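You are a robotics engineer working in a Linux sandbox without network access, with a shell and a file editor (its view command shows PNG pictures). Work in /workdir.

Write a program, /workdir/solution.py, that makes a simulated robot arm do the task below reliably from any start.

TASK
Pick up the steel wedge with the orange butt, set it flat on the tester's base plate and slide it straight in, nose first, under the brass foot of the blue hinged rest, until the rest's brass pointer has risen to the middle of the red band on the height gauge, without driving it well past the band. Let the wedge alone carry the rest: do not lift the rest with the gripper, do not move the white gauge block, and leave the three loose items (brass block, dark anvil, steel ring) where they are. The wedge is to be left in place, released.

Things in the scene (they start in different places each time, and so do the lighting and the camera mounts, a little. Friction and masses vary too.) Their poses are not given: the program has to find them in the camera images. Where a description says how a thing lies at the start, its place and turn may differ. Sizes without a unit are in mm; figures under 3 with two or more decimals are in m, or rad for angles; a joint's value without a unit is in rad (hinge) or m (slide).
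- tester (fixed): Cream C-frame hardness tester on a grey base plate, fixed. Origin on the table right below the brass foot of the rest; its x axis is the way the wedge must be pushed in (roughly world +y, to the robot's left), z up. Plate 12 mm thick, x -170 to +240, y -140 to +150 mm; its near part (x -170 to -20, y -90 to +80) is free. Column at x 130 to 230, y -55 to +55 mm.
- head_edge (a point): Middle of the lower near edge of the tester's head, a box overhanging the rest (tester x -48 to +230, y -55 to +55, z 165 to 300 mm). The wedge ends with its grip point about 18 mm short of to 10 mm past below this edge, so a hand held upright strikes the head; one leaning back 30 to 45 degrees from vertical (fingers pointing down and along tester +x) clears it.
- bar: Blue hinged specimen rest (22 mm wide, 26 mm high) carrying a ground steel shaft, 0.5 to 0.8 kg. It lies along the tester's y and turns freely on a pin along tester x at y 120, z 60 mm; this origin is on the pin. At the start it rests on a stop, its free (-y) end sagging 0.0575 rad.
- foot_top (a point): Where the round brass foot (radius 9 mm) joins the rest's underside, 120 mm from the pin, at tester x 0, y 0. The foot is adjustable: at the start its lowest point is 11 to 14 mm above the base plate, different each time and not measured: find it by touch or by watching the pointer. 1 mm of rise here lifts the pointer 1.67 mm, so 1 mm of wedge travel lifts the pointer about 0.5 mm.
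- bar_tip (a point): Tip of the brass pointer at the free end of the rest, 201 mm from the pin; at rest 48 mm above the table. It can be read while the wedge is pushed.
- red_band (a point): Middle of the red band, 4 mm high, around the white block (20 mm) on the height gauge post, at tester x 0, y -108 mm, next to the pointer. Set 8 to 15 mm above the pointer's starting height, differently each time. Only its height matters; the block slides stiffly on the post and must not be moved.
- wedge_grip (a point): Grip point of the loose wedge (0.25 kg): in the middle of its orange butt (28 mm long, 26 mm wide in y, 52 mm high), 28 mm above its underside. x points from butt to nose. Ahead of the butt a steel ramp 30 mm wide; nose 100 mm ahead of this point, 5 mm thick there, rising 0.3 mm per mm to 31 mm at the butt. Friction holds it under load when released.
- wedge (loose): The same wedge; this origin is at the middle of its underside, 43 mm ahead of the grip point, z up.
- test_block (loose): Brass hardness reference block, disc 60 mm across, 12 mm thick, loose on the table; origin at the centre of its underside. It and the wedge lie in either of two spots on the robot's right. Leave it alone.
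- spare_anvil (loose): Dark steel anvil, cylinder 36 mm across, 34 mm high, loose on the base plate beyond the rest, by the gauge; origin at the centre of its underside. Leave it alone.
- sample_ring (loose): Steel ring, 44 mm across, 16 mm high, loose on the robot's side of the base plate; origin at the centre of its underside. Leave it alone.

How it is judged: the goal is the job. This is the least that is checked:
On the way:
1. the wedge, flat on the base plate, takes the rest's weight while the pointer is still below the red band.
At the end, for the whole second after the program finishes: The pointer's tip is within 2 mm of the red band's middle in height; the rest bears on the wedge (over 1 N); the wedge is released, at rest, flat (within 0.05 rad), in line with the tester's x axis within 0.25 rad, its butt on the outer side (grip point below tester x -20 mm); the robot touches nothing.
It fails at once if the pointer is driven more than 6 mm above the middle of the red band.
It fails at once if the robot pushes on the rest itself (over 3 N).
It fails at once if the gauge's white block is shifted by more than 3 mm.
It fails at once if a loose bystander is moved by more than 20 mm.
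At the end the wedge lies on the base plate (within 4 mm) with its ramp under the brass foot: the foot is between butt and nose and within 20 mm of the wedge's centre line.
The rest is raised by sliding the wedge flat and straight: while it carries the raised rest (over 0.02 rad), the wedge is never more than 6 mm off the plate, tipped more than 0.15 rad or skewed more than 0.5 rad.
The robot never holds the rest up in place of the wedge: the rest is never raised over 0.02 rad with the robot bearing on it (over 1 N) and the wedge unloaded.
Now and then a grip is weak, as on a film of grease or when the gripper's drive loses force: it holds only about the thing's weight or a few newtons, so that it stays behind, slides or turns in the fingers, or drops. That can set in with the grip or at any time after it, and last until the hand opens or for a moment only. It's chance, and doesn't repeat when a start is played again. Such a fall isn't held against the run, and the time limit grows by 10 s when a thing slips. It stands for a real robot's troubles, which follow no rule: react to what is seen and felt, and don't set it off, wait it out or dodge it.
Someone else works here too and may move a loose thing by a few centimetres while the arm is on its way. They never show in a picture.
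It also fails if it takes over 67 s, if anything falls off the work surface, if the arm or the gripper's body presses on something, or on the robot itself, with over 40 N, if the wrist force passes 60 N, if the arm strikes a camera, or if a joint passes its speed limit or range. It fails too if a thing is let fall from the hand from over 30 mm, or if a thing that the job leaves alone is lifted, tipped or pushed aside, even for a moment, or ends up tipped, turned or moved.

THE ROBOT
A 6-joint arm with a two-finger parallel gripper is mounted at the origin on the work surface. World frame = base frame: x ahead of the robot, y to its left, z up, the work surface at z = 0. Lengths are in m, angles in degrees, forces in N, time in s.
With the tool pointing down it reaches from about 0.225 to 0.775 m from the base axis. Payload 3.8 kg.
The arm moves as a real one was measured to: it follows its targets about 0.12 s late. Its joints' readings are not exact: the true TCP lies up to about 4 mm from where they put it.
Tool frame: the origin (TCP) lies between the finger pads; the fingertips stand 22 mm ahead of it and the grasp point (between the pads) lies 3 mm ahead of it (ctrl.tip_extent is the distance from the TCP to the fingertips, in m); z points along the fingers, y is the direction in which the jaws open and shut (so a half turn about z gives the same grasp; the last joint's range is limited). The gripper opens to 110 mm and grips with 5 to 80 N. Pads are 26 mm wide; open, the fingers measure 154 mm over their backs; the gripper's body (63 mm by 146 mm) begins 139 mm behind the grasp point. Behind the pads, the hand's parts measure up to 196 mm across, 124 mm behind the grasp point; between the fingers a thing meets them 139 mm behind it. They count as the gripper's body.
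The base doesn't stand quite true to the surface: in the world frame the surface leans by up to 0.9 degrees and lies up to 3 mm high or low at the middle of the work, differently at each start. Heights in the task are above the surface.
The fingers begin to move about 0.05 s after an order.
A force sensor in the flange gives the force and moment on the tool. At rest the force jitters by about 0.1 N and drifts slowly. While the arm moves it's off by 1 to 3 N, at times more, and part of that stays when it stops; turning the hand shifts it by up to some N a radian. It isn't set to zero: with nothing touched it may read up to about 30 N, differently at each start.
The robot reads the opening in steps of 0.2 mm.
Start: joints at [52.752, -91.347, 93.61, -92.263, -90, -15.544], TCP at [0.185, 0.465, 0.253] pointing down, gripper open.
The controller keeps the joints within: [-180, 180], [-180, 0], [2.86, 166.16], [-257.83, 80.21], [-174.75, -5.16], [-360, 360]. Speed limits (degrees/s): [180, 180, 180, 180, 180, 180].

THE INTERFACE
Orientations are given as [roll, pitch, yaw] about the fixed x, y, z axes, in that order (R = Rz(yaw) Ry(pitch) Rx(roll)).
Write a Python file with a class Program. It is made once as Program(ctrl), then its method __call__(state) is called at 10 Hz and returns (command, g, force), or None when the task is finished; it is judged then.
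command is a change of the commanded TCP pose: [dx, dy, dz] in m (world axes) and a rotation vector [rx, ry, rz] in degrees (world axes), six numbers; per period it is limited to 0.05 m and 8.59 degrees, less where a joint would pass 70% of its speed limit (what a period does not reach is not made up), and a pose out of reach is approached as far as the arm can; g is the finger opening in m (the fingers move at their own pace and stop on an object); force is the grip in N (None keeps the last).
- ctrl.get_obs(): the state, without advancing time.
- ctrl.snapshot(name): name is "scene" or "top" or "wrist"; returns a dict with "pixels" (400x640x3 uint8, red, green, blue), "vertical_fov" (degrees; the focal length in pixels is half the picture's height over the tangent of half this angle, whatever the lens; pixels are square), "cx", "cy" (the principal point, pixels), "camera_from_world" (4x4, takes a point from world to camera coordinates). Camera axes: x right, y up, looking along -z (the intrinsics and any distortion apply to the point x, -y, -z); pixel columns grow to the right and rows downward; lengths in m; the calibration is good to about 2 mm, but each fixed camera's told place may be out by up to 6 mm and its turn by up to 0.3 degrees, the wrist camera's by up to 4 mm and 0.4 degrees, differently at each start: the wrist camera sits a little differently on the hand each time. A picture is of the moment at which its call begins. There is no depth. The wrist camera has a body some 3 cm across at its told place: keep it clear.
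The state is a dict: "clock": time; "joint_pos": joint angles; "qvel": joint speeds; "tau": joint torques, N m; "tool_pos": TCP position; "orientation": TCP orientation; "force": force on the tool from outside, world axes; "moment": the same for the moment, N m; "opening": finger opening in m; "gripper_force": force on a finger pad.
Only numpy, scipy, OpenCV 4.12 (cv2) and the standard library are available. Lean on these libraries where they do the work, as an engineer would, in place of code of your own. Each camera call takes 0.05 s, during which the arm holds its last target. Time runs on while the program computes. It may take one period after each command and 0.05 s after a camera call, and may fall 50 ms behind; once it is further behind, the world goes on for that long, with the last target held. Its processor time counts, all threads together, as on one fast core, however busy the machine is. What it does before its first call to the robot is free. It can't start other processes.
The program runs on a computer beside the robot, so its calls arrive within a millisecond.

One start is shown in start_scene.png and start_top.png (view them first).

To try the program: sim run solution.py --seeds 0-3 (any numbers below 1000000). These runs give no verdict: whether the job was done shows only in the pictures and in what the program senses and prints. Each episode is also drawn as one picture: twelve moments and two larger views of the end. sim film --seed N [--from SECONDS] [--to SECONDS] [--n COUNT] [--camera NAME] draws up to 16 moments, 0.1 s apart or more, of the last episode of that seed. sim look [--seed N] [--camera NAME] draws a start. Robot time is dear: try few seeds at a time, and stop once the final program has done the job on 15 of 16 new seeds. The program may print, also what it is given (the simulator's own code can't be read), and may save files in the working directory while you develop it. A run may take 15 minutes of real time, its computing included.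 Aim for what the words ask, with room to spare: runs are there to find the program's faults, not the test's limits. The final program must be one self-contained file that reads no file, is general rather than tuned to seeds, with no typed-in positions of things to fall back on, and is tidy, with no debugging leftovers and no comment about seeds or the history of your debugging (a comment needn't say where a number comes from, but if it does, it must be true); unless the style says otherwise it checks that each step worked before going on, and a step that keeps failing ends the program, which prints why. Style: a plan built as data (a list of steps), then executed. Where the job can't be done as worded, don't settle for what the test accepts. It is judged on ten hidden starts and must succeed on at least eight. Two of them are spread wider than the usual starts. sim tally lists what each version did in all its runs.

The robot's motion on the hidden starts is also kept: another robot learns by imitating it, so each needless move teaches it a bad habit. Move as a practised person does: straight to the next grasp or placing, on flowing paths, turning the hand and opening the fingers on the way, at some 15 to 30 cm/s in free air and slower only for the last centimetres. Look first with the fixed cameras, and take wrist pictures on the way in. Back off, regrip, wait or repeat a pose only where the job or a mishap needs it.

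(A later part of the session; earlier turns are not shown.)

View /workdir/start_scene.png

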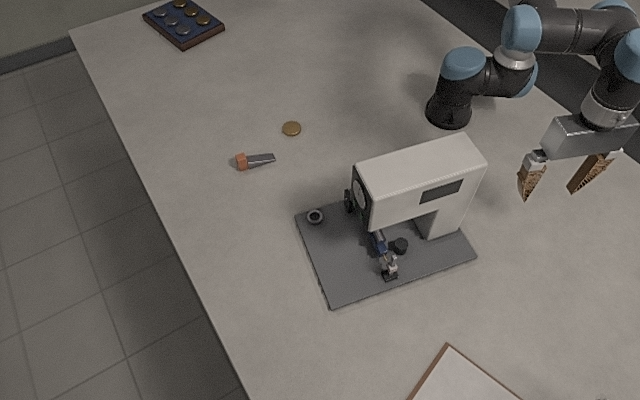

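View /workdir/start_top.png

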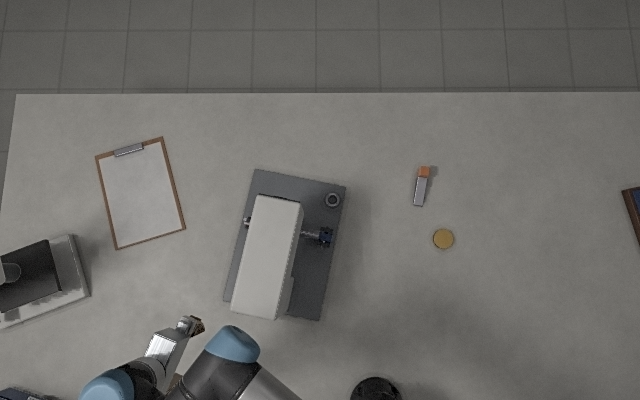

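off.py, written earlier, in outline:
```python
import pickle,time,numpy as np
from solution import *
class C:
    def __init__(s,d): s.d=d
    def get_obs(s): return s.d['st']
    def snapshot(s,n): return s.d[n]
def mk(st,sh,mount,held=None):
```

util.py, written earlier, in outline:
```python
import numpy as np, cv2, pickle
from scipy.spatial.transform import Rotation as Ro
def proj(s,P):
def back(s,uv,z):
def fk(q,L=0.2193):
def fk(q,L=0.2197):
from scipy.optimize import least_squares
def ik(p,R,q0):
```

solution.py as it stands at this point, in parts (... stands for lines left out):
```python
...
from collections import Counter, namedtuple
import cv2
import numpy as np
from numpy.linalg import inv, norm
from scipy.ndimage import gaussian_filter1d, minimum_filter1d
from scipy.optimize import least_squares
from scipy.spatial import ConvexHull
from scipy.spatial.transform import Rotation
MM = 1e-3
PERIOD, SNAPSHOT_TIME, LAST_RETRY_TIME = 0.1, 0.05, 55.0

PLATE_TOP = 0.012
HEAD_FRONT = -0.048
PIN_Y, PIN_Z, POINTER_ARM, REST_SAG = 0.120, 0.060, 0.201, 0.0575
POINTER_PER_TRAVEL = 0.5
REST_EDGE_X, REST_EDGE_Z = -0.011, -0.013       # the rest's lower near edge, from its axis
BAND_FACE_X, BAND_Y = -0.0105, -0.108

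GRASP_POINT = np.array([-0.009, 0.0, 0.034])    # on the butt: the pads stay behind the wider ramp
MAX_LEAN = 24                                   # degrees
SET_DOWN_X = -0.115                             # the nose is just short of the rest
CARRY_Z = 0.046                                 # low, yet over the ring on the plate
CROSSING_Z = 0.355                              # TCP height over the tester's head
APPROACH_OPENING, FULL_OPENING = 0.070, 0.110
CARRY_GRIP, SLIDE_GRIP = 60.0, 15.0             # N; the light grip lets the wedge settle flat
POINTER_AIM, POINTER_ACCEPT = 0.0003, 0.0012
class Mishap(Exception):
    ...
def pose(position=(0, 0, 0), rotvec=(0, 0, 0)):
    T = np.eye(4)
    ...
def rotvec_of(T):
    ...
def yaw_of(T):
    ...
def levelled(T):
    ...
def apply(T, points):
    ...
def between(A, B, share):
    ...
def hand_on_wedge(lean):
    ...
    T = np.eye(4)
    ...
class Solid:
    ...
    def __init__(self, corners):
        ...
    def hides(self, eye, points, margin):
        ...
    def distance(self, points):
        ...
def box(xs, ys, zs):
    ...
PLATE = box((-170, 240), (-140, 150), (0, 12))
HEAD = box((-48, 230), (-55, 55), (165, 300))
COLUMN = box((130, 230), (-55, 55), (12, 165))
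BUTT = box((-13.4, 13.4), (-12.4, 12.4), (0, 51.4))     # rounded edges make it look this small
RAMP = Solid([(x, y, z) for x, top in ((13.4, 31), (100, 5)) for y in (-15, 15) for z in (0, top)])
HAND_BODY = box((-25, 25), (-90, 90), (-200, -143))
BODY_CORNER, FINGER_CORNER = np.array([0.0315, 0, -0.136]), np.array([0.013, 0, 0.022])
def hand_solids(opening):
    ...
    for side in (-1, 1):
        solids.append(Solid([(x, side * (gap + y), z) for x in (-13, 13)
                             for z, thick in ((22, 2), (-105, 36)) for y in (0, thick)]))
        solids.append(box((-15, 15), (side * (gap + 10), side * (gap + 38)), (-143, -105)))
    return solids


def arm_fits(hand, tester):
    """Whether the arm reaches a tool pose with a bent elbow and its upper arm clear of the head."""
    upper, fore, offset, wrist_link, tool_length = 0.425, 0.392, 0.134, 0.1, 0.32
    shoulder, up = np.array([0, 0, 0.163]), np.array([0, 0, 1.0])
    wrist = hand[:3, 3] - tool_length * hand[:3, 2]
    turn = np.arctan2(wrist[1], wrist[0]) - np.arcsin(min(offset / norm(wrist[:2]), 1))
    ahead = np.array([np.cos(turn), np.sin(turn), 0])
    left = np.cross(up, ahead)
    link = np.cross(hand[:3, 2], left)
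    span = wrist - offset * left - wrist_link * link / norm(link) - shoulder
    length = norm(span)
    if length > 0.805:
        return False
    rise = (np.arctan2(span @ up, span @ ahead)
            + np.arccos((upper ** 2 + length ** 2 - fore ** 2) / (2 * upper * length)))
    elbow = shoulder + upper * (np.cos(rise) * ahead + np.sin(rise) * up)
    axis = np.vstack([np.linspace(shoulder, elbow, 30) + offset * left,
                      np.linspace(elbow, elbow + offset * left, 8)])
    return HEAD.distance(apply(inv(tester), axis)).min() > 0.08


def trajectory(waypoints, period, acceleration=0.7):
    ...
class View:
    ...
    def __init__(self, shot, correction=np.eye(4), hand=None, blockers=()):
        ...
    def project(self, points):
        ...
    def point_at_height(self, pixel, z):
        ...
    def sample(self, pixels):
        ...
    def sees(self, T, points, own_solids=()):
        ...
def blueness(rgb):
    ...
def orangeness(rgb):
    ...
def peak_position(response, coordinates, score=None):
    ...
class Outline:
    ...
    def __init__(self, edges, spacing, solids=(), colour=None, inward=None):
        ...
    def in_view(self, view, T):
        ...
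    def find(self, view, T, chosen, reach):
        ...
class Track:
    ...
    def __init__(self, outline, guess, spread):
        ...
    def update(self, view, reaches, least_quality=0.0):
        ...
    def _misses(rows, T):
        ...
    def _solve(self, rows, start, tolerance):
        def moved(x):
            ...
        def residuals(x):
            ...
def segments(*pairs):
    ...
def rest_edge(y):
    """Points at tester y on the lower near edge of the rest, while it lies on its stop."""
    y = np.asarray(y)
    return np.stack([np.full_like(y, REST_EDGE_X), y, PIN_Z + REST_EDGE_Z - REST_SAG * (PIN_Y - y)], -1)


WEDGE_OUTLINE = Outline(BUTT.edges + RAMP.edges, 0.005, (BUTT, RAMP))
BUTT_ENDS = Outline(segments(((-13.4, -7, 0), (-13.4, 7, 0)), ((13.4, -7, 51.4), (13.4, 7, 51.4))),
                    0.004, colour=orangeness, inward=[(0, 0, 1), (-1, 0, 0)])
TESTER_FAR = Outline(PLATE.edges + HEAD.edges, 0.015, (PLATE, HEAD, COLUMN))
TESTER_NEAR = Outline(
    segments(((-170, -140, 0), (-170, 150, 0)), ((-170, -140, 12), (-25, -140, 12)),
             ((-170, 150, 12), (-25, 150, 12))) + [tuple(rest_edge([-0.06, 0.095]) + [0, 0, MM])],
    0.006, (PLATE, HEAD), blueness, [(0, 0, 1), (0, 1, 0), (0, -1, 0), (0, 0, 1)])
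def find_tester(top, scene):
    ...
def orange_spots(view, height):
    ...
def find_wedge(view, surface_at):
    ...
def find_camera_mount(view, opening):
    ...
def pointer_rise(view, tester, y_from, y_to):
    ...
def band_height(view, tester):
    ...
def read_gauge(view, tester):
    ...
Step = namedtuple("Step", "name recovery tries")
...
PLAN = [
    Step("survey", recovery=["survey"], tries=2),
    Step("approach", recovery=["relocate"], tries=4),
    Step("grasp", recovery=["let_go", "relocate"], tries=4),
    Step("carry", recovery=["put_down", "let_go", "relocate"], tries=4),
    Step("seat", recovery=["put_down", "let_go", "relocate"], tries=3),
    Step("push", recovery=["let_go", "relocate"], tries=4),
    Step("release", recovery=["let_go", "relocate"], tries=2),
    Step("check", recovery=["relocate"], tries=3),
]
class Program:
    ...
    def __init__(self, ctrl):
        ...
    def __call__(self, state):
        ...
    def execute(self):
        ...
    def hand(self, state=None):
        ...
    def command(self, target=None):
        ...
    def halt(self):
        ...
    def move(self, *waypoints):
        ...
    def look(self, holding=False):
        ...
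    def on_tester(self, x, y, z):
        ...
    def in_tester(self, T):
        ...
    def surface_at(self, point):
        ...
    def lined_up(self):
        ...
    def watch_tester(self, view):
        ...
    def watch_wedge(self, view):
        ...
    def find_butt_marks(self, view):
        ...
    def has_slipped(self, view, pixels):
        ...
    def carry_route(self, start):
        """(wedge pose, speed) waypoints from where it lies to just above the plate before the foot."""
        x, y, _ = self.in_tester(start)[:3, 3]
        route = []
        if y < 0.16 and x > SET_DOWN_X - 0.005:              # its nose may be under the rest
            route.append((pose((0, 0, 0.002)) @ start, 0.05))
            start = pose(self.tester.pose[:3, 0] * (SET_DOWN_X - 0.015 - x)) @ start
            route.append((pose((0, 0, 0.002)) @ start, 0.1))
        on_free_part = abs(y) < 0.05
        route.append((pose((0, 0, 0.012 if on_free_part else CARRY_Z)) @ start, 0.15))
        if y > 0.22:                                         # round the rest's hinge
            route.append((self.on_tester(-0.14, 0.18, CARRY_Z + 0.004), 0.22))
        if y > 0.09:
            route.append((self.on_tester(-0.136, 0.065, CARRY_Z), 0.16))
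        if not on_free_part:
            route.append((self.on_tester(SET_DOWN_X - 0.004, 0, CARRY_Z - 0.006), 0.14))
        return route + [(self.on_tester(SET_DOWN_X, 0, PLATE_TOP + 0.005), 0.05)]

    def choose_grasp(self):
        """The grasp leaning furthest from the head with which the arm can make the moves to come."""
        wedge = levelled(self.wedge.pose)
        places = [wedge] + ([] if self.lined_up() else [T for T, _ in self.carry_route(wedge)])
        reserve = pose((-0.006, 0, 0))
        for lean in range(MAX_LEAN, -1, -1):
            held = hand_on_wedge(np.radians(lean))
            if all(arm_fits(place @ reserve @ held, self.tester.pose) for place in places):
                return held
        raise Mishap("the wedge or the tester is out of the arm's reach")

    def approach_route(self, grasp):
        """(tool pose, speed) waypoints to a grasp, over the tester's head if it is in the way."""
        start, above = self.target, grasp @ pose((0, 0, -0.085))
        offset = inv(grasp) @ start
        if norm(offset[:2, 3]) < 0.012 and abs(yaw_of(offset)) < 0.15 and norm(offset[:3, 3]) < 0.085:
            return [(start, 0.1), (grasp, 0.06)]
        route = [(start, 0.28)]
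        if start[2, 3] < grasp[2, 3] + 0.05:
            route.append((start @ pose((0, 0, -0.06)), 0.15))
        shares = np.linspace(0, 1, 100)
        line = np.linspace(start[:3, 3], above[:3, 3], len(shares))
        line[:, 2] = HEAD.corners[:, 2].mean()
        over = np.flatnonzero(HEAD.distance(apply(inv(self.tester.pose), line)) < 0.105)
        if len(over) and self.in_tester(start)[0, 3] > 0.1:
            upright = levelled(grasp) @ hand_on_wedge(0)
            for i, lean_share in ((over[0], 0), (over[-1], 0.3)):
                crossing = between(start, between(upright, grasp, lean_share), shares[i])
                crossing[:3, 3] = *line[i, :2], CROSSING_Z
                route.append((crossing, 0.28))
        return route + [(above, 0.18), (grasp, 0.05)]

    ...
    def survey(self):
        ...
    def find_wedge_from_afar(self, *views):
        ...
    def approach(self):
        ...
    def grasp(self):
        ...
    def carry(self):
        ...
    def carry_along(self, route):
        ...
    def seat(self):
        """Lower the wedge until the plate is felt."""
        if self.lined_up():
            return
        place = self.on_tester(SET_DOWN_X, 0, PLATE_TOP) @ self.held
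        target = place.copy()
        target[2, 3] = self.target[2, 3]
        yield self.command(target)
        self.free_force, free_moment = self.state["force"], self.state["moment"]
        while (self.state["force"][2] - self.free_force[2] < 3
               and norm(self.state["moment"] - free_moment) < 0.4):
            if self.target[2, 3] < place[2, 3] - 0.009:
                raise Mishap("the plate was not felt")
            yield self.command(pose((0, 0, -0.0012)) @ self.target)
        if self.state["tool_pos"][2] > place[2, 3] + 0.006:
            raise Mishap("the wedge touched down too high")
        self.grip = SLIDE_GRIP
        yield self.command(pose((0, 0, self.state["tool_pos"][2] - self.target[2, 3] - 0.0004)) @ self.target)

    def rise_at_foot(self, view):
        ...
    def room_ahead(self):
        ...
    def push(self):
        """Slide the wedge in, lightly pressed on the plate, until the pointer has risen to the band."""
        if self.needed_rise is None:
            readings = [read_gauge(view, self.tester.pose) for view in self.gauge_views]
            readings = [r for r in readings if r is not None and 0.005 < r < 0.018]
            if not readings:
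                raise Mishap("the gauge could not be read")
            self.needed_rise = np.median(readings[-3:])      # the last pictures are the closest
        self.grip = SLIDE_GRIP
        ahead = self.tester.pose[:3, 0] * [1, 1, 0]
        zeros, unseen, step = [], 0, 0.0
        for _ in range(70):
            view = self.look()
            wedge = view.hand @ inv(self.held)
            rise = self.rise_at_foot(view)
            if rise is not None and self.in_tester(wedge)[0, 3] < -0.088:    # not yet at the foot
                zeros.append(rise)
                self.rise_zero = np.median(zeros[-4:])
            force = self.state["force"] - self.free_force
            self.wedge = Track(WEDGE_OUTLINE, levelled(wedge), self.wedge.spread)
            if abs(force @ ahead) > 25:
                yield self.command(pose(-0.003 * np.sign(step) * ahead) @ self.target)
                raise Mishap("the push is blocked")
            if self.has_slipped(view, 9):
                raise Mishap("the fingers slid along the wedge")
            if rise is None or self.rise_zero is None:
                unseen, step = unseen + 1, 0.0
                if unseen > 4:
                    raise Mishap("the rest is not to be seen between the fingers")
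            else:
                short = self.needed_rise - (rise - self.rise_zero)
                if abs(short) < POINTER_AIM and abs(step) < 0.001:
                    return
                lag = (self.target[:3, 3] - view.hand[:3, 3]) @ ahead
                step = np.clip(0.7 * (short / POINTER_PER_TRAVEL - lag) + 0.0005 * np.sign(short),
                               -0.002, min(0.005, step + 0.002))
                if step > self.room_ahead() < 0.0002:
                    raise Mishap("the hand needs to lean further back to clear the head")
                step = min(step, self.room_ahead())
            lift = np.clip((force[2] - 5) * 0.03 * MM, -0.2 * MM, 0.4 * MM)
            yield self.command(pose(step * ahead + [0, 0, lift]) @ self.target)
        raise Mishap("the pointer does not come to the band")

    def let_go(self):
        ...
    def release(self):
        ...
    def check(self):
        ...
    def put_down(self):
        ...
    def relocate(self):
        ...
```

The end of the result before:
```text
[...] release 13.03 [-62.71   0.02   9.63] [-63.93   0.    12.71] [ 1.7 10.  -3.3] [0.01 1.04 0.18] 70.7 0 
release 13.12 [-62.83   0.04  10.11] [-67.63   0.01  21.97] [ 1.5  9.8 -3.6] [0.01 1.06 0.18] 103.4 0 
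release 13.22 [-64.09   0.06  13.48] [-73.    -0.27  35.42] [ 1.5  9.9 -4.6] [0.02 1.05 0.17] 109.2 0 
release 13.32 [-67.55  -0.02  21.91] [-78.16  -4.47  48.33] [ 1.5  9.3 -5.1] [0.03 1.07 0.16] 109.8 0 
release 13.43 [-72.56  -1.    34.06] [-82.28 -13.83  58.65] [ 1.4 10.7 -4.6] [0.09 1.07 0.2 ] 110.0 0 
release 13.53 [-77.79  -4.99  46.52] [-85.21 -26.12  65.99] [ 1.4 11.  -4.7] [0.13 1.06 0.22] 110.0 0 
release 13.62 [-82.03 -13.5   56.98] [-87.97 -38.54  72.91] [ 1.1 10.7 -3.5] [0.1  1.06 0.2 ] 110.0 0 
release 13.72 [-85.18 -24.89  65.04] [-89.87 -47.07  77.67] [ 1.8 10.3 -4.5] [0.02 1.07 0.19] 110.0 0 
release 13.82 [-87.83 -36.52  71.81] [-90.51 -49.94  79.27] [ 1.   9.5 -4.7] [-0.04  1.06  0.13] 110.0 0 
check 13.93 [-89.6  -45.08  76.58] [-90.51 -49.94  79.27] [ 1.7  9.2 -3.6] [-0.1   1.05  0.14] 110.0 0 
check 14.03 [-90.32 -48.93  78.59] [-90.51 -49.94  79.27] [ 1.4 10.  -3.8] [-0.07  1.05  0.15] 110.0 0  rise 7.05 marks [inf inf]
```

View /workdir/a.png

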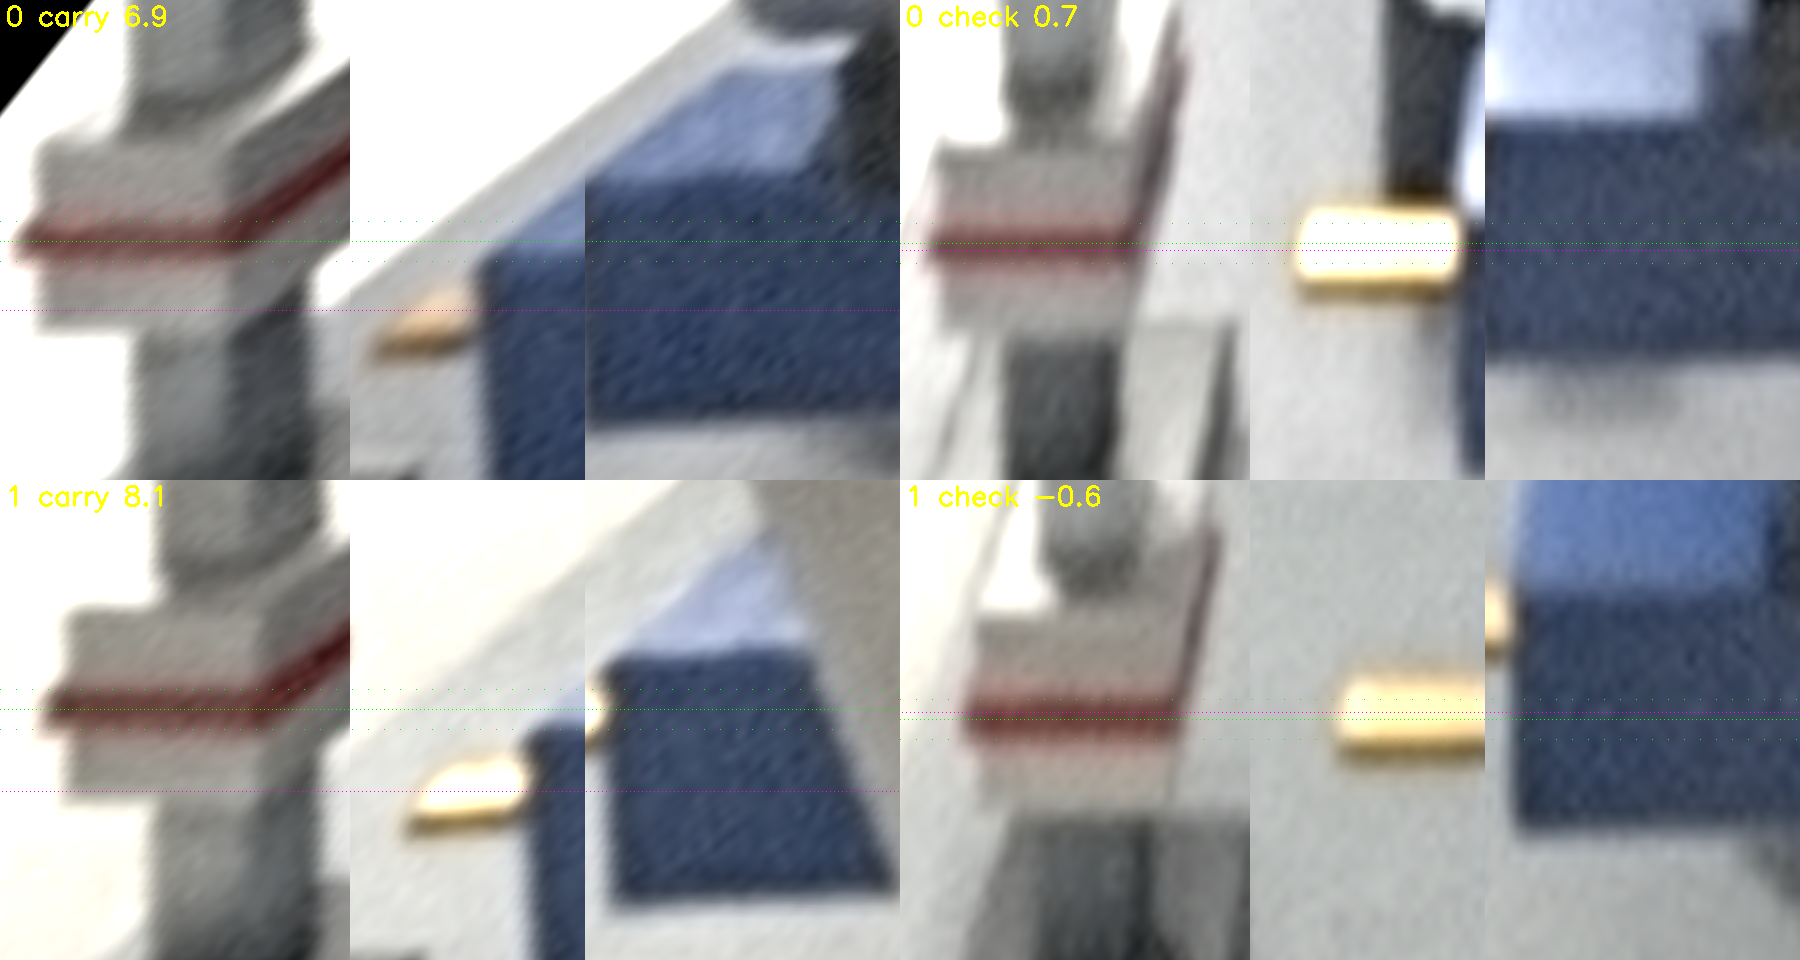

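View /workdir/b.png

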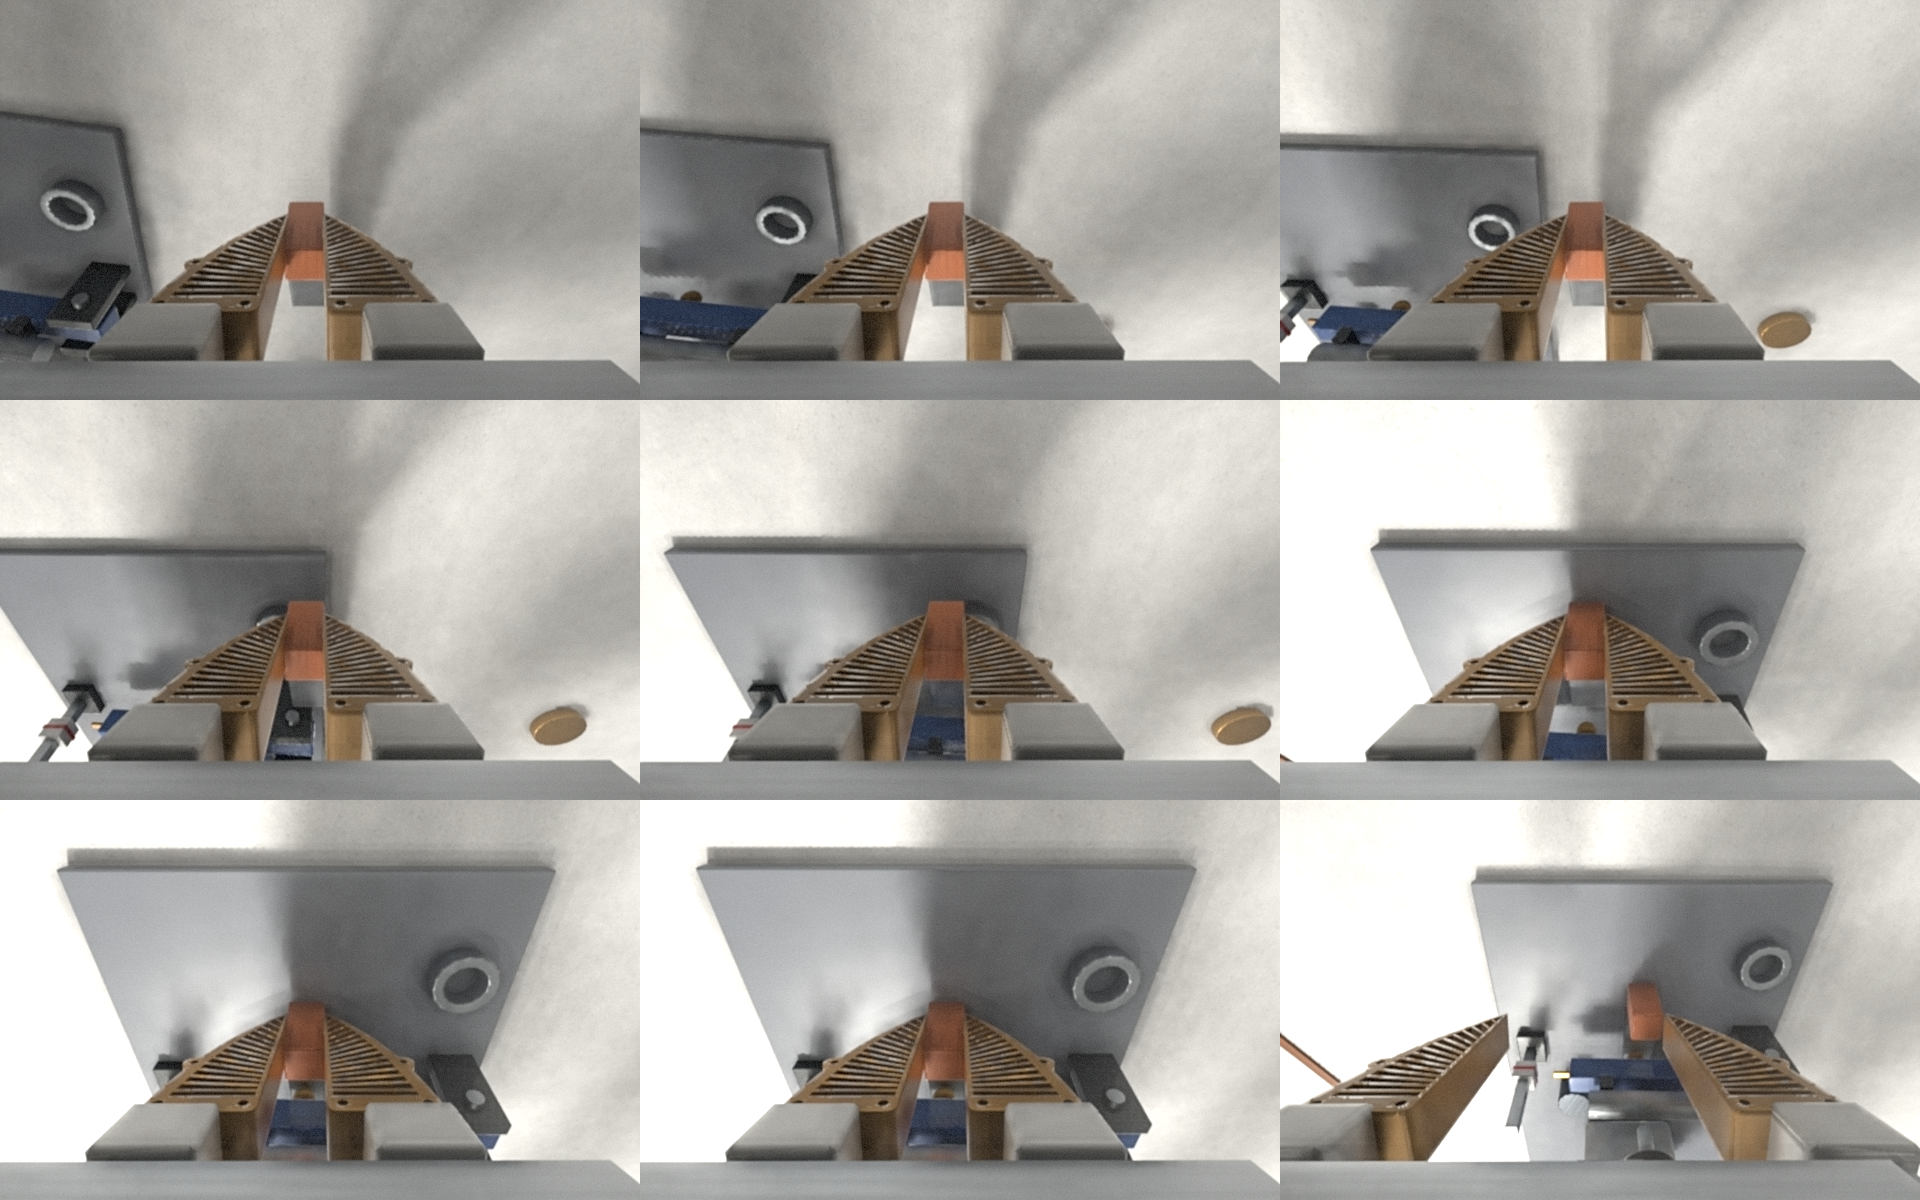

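```bash
cd /workdir; python3 - <<'E'
s=open('solution.py').read()
s=s.replace("REST_EDGE_X, REST_EDGE_Z = -0.011, -0.013       # the rest's lower near edge, from its axis","REST_EDGE_X, REST_EDGE_Z = -0.0107, -0.0126     # the rest's rounded lower near edge, from its axis")
s=s.replace("""((-170, 150, 12), (-25, 150, 12))) + [tuple(rest_edge([-0.06, 0.095]) + [0, 0, MM])],
    0.006, (PLATE, HEAD), blueness, [(0, 0, 1), (0, 1, 0), (0, -1, 0), (0, 0, 1)])""","""((-170, 150, 12), (-25, 150, 12)), ((-11, -63.5, 38), (-11, -65, 60)))
    + [tuple(rest_edge([-0.06, 0.095]) + [0, 0, 0.5 * MM])],
    0.003, (PLATE, HEAD), blueness, [(0, 0, 1), (0, 1, 0), (0, -1, 0), (0, 1, 0), (0, 0, 1)])""")
s=s.replace("PLATE_TOP + 0.005), 0.05)","PLATE_TOP + 0.004), 0.05)").replace("-0.0012)) @","-0.0015)) @").replace("0.0005 * np.sign(short)","0.0008 * np.sign(short)")
open('solution.py','w').write(s)
E
cat > kin.py <<'E'
from off import *
from util import fk
rng=np.random.default_rng(0)
def arm(H):
    w=H[:3,3]-.32*H[:3,2];q1=np.arctan2(w[1],w[0])-np.arcsin(.134/norm(w[:2]));a=np.array([np.cos(q1),np.sin(q1),0]);up=np.array([0,0,1.]);l=np.cross(up,a)
    k=np.cross(H[:3,2],l);k/=norm(k);w1=w-.1*k;sh=np.array([0,0,.163]);sp=w1-.134*l-sh;L=norm(sp);Lc=min(L,.8169)
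    r=np.arctan2(sp@up,sp@a)+np.arccos((.425**2+Lc**2-.392**2)/(2*.425*Lc));el=sh+.425*(np.cos(r)*a+np.sin(r)*up)
    q3=np.pi-np.arccos((.425**2+.392**2-Lc**2)/(2*.425*.392))
    return L,q3,[(sh+.138*l,el+.138*l,.055),(el,el+.138*l,.06),(el,w1-.134*l,.042),(w1-.134*l,w1,.045),(w1,w,.045),(w,w+.1*H[:3,2],.042)]
def pts(so):
    return np.vstack([np.linspace(a,b,8) for a,b in so.edges])
GAUGE=box((-17,17),(-125,-91),(12,135));BRK=box((-22,22),(100,142),(12,78));BAR=box((-11,11),(-81,130),(36,95));RING=box((-155,-90),(85,145),(12,28))
hp={op:np.vstack([pts(s) for s in hand_solids(op)[1:]]+[pts(box((-31.5,31.5),(-73,73),(-220,-136))),pts(box((-86,-56),(-22,8),(-214,-184)))]) for op in (.11,.07,.026)}
wp=np.vstack([pts(BUTT),pts(RAMP)])
st=pickle.load(open('d/s0.pkl','rb'))['st'];res=[]
for n in range(300):
    p=Program(None);p.state=st;p.target=p.hand()
    T=pose((rng.uniform(.45,.68),rng.uniform(.08,.38),0),(0,0,np.radians(rng.uniform(150,192))))
    W=pose((rng.uniform(.45,.74),rng.uniform(-.27,-.08),0),(0,0,np.radians(rng.uniform(135,205))))
    if (inv(T)@W)[1,3]<.19: continue
    p.tester=Track(None,T,0);p.wedge=Track(None,W,0);Ti=inv(T)
    try:p.held=p.choose_grasp()
    except Mishap as m: print('no',T[:2,3],W[:2,3]);continue
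    A=trajectory(p.approach_route(W@p.held),.1);Cc=trajectory([(W@p.held,.15)]+[(X@p.held,v) for X,v in p.carry_route(W)],.15)
    o={}
    for nm,path,op in (('a',A,.07),('c',Cc,.026)):
        R=[arm(H) for H in path];o[nm+'L']=-max(r[0] for r in R)*1e3;o[nm+'dq3']=-np.degrees(np.abs(np.diff([r[1] for r in R])).max())
        o[nm+'arm']=min(HEAD.distance(apply(Ti,np.linspace(a,b,12))).min()-rad for r in R for a,b,rad in r[2])*1e3
        o[nm+'hand']=min(s.distance(apply(Ti@H,hp[op])).min() for H in path for s in (HEAD,COLUMN,GAUGE,BRK,BAR,RING))*1e3
    o['wedge']=min(s.distance(apply(Ti@H@inv(p.held),wp)).min() for H in Cc[:-3] for s in (BRK,BAR,RING))*1e3
    o['-T']=-len(A);o['lean']=np.degrees(np.arcsin(p.held[0,2]))
    res.append((o,T[:2,3],round(np.degrees(yaw_of(T))),(Ti@W)[:2,3],W[:2,3],round(np.degrees(yaw_of(Ti@W)))))
print(len(res))
for k in res[0][0]:
    r=sorted(res,key=lambda r:r[0][k]);print(k,[round(float(r[i][0][k]),1) for i in (0,2,8,20,len(r)//2)],r[0][1:],round(r[0][0]['lean']))
E
python3 kin.py
```

```text
no [0.4718 0.0815] [ 0.7373 -0.2197]
no [0.4714 0.1526] [ 0.6937 -0.1963]
no [0.669  0.3754] [ 0.7133 -0.2022]
293
aL [-828.9, -826.1, -822.8, -819.2, -694.8] (array([0.5519, 0.0966]), 163, array([-0.2281,  0.196 ]), array([ 0.7148, -0.1563]), -22) 24
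adq3 [-16.0, -15.3, -13.3, -10.7, -2.4] (array([0.6169, 0.249 ]), 153, array([-0.2686,  0.3564]), array([ 0.6941, -0.1906]), 10) 24
aarm [19.5, 24.2, 26.8, 49.0, 158.8] (array([0.4764, 0.2242]), -180, array([-0.2412,  0.334 ]), array([ 0.7187, -0.109 ]), 23) 24
ahand [0.0, 9.4, 29.7, 31.6, 32.4] (array([0.5282, 0.084 ]), -171, array([0.016 , 0.1937]), array([ 0.5431, -0.1099]), 13) 23
cL [-798.0, -797.8, -797.2, -796.1, -785.9] (array([0.6599, 0.126 ]), 161, array([-0.0617,  0.2473]), array([ 0.6374, -0.1278]), -22) 16
cdq3 [-9.2, -8.8, -7.9, -7.5, -4.2] (array([0.6763, 0.0942]), -175, array([0.2022, 0.2482]), array([ 0.4975, -0.1714]), 17) 4
carm [15.1, 25.4, 28.1, 32.4, 50.7] (array([0.4814, 0.1738]), -180, array([-0.2295,  0.3791]), array([ 0.7113, -0.2051]), -28) 20
chand [0.0, 0.9, 29.4, 29.4, 30.0] (array([0.6472, 0.0901]), -179, array([0.1485, 0.1944]), array([ 0.5009, -0.106 ]), -8) 12
wedge [0.0, 0.0, 9.2, 12.0, 12.8] (array([0.6472, 0.0901]), -179, array([0.1485, 0.1944]), array([ 0.5009, -0.106 ]), -8) 12
-T [-56.0, -54.0, -53.0, -52.0, -48.0] (array([0.5111, 0.3626]), 155, array([-0.4152,  0.4992]), array([ 0.6731, -0.2662]), -3) 23
lean [0.0, 2.0, 4.0, 6.0, 20.0] (array([0.6762, 0.3311]), -177, array([-0.0089,  0.4821]), array([ 0.7077, -0.15  ]), -23) 0
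```

```bash
cd /workdir; python3 - <<'E'
s=open('solution.py').read()
a=s.index('        if y > 0.22:   ');b=s.index('        if y > 0.09:')
s=s[:a]+'''        beside_hinge = x > -0.1 and 0.16 < y < 0.3
        if beside_hinge:
            route.append((self.on_tester(-0.1, 0.235, CARRY_Z), 0.22))
        if beside_hinge or y > 0.22:
            route.append((self.on_tester(-0.14, 0.18, CARRY_Z + 0.004), 0.22))
'''+s[b:]
s=s.replace("route.append((crossing, 0.28))","route.append((self.within_reach(crossing), 0.28))")
s=s.replace("start, above = self.target, grasp @ pose((0, 0, -0.085))","start, above = self.target, self.within_reach(grasp @ pose((0, 0, -0.085)))")
s=s.replace('''    def approach_route(''','''    def within_reach(self, hand):
        """A tool pose, made more upright and then drawn in as far as the arm needs it."""
        for _ in range(60):
            if arm_fits(hand, self.tester.pose):
                break
            if hand[2, 0] > 0:
                hand = hand @ pose(rotvec=(0, -0.02, 0))
            else:
                hand = pose(-0.005 * hand[:3, 3] * [1, 1, 0]) @ hand
        return hand

    def approach_route(''')
open('solution.py','w').write(s)
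s=open('kin.py').read().replace("print('no',T[:2,3],W[:2,3])","print('no',T[:2,3],np.degrees(yaw_of(T)),W[:2,3],[arm_fits(X@hand_on_wedge(0),T) for X in [W]+[x for x,_ in p.carry_route(W)]])")
open('kin.py','w').write(s)
from solution import *
print((hand_on_wedge(.3)@pose(rotvec=(0,-.02,0)))[2,0],hand_on_wedge(.3)[2,0])
E
python3 kin.py
```

```text
0.2763556485641137 0.29552020666133955
no [0.4718 0.0815] 163.56267375388708 [ 0.7373 -0.2197] [np.False_, np.False_, np.True_, np.True_, np.True_]
no [0.4714 0.1526] -176.23234351552142 [ 0.6937 -0.1963] [np.True_, np.True_, np.True_, np.True_, np.True_, np.True_]
no [0.669  0.3754] 175.3109205902571 [ 0.7133 -0.2022] [np.True_, np.True_, np.True_, np.True_, np.True_, np.True_]
293
aL [-798.4, -796.2, -794.6, -793.4, -692.8] (array([0.6481, 0.0836]), 158, array([-0.1695,  0.1953]), array([ 0.7328, -0.1607]), -14) 18
adq3 [-5.7, -5.0, -4.8, -4.5, -2.4] (array([0.6007, 0.3541]), 153, array([-0.3339,  0.4484]), array([ 0.6921, -0.1975]), 5) 24
aarm [23.6, 25.6, 27.7, 50.4, 159.8] (array([0.4814, 0.1738]), -180, array([-0.2295,  0.3791]), array([ 0.7113, -0.2051]), -28) 20
ahand [0.0, 9.4, 29.7, 31.6, 32.4] (array([0.5282, 0.084 ]), -171, array([0.016 , 0.1937]), array([ 0.5431, -0.1099]), 13) 18
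cL [-797.8, -797.8, -797.2, -796.1, -786.0] (array([0.6762, 0.3685]), 150, array([-0.0773,  0.5432]), array([ 0.4726, -0.141 ]), 0) 8
cdq3 [-9.8, -9.4, -8.3, -7.6, -4.2] (array([0.6585, 0.084 ]), 175, array([0.1645, 0.2022]), array([ 0.4782, -0.1042]), 27) 11
carm [15.1, 26.7, 28.2, 32.4, 50.6] (array([0.4814, 0.1738]), -180, array([-0.2295,  0.3791]), array([ 0.7113, -0.2051]), -28) 20
chand [13.9, 29.1, 29.4, 29.4, 30.0] (array([0.5282, 0.084 ]), -171, array([0.016 , 0.1937]), array([ 0.5431, -0.1099]), 13) 18
wedge [0.0, 2.8, 12.3, 12.4, 12.8] (array([0.5376, 0.1531]), 162, array([-0.1054,  0.2186]), array([ 0.5718, -0.0872]), 5) 24
-T [-57.0, -54.0, -53.0, -52.0, -48.0] (array([0.5111, 0.3626]), 155, array([-0.4152,  0.4992]), array([ 0.6731, -0.2662]), -3) 23
lean [0.0, 2.0, 4.0, 6.0, 20.0] (array([0.6762, 0.3311]), -177, array([-0.0089,  0.4821]), array([ 0.7077, -0.15  ]), -23) 0
```

```bash
cd /workdir; python3 - <<'E'
s=open('solution.py').read()
s=s.replace('''        beside_hinge = x > -0.1 and 0.16 < y < 0.3
        if beside_hinge:
''','''        if x > -0.1 and 0.16 < y < 0.3:                      # go round the rest's hinge
''').replace("if beside_hinge or y > 0.22:","if y > 0.22 or (y > 0.16 and x > -0.135):")
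s=s.replace("def arm_fits(hand, tester):","def arm_fits(hand, tester, clearance=0.025):").replace(".min() > 0.08",".min() - radius > clearance")
s=s.replace("upper, fore, offset, wrist_link, tool_length = 0.425, 0.392, 0.134, 0.1, 0.32","upper, fore, offset, wrist_link, tool_length, radius = 0.425, 0.392, 0.134, 0.1, 0.32, 0.055")
a=s.index("        reserve = pose(");b=s.index('        raise Mishap("the wedge or the tester is out')
s=s[:a]+'''        for reserve, clearance in ((pose((-0.006, 0, 0)), 0.025), (np.eye(4), 0.012)):
            for lean in range(MAX_LEAN, -1, -1):
                held = hand_on_wedge(np.radians(lean))
                if all(arm_fits(place @ reserve @ held, self.tester.pose, clearance) for place in places):
                    return held
'''+s[b:]
open('solution.py','w').write(s)
E
python3 kin.py | cut -c1-150; cat solution.py devtail.py > dev.py; sim run dev.py --seeds 6-9
```

```text
no [0.4718 0.0815] 163.56267375388708 [ 0.7373 -0.2197] [np.False_, np.False_, np.True_, np.True_, np.True_]
295
aL [-798.4, -796.2, -794.6, -793.4, -692.8] (array([0.6481, 0.0836]), 158, array([-0.1695,  0.1953]), array([ 0.7328, -0.1607]), -14) 18
adq3 [-5.7, -5.0, -4.8, -4.5, -2.4] (array([0.6007, 0.3541]), 153, array([-0.3339,  0.4484]), array([ 0.6921, -0.1975]), 5) 24
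aarm [10.6, 24.5, 27.6, 49.0, 159.8] (array([0.4714, 0.1526]), -176, array([-0.1989,  0.3628]), array([ 0.6937, -0.1963]), 8) 7
ahand [0.0, 9.4, 29.7, 31.6, 32.4] (array([0.5282, 0.084 ]), -171, array([0.016 , 0.1937]), array([ 0.5431, -0.1099]), 13) 18
cL [-798.6, -797.8, -797.3, -796.2, -786.0] (array([0.669 , 0.3754]), 175, array([-0.0914,  0.572 ]), array([ 0.7133, -0.2022]), -21) 0
cdq3 [-9.8, -9.4, -8.3, -7.6, -4.2] (array([0.6585, 0.084 ]), 175, array([0.1645, 0.2022]), array([ 0.4782, -0.1042]), 27) 11
carm [11.7, 25.4, 28.0, 32.4, 50.3] (array([0.4714, 0.1526]), -176, array([-0.1989,  0.3628]), array([ 0.6937, -0.1963]), 8) 7
chand [13.9, 29.3, 29.4, 29.5, 30.1] (array([0.5282, 0.084 ]), -171, array([0.016 , 0.1937]), array([ 0.5431, -0.1099]), 13) 18
wedge [0.2, 10.7, 12.3, 12.4, 12.8] (array([0.5519, 0.0966]), 163, array([-0.2281,  0.196 ]), array([ 0.7148, -0.1563]), -22) 24
-T [-57.0, -54.0, -53.0, -52.0, -48.0] (array([0.5111, 0.3626]), 155, array([-0.4152,  0.4992]), array([ 0.6731, -0.2662]), -3) 23
lean [0.0, 1.0, 4.0, 6.0, 20.0] (array([0.6762, 0.3311]), -177, array([-0.0089,  0.4821]), array([ 0.7077, -0.15  ]), -23) 0
seed 6: ran (15.2 s, 0.2 s of it while the program computed)
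  peaks (forces smoothed over 0.04 s; joint_speed as a share of its limit): {'wrist_N': 17.0, 'joint_speed': 0.21}
  printed:
    Done: the pointer rose 9.0 mm and is +0.8 mm from the middle of the band.
    log, 2, survey 0.0, approach 0.0, grasp 5.7, carry 6.2, seat 9.2, push 10.2, release 12.5, check 13.6
    tester [529.3 204.1   6. ] 170 corr [ 9.  -2.3  6.1] lean 24 gauge [9.3 8.7] zero -0.29 wedge [-53.9  -0.1   6.3]
seed 7: ran (19.07 s, 0.12 s of it while the program computed)
  peaks (forces smoothed over 0.04 s; joint_speed as a share of its limit): {'wrist_N': 26.23, 'joint_speed': 0.31}
  printed:
    6.7 s, carry: the wedge slipped in the fingers
    Done: the pointer rose 8.3 mm and is +0.7 mm from the middle of the band.
    log, 3, survey 0.0, approach 0.0, grasp 5.8, carry 6.3, put_down 6.7, relocate 7.2, approach 8.3, grasp 9.8, carry 10.4, seat 13.5, push 14.2, release 16.4, check 17.6
    tester [581.6 265.6   4.8] 167 corr [ 1.6 -2.8  4.9] lean 24 gauge [8.1 8.5] zero 1.49 wedge [-55.6   0.   11.6]
seed 8: stopped at 61.21 s: the program stopped with an error, or used up its computing time (61.21 s, 0.16 s of it while the program computed)
  peaks (forces smoothed over 0.04 s; joint_speed as a share of its limit): {'wrist_N': 31.63, 'joint_speed': 0.34}; upsets: ['wedge was moved 16 mm at 4.0 s']
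  printed:
    Traceback (most recent call last):
      File "/workdir/dev.py", line 926, in __call__
        pickle.dump(dict(log=s.log,pics=s.pics,mount=s.mount,tester=s.tester.pose,held=s.held,need=s.needed_rise,zero=s.rise_zero),open(f'L/{k}.pkl','wb'))
        ~~~~~~~~~~~^^^^^^^^^^^^^^^^^^^^^^^^^^^^^^^^^^^^^^^^^^^^^^^^^^^^^^^^^^^^^^^^^^^^^^^^^^^^^^^^^^^^^^^^^^^^^^^^^^^^^^^^^^^^^^^^^^^^^^^^^^^^^^^^^^^^^^^^
    OSError: [Errno 27] File too large
    20.9 s, push: the pointer does not come to the band
    32.7 s, push: the pointer does not come to the band
    44.3 s, push: the pointer does not come to the band
    61.2 s, push: the pointer does not come to the band
    Giving up: 'push' keeps failing or time is short (the pointer does not come to the band).
    log, 4, survey 0.0, approach 0.0, grasp 5.9, carry 6.3, seat 9.8, push 10.4, relocate 21.1, approach 21.2, grasp 21.7, carry 22.1, seat 22.1, push 22.1, relocate 32.9, approach 33.0, grasp 33.3, carry 33.7, seat 33.7, push 33.7, relocate 44.5, approach 44.6, grasp 47.6, carry 48.1, seat 50.2, push 50.7
    tester [483.9 254.    2.9] -180 corr [ 5.1 -4.7  3. ] lean 24 gauge [8.4 8.3] zero 1.92 wedge [-43.4  -0.7  13.1]
seed 9: stopped at 13.37 s: the arm or the gripper's body pressed on something with over 40 N (arm upper on tester_c2) (13.37 s, 0.15 s of it while the program computed)
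  peaks (forces smoothed over 0.04 s; joint_speed as a share of its limit): {'wrist_N': 15.81, 'joint_speed': 0.41}; upsets: ['wedge was moved 22 mm at 3.7 s']
  printed:
    11.8 s, carry: the gauge could not be read
seed 6 drawn, picture: /workdir/pics/film_17_6.png
seed 7 drawn, picture: /workdir/pics/film_17_7.png
seed 8 drawn, picture: /workdir/pics/film_17_8.png
seed 9 drawn, picture: /workdir/pics/film_17_9.png
4 run
```

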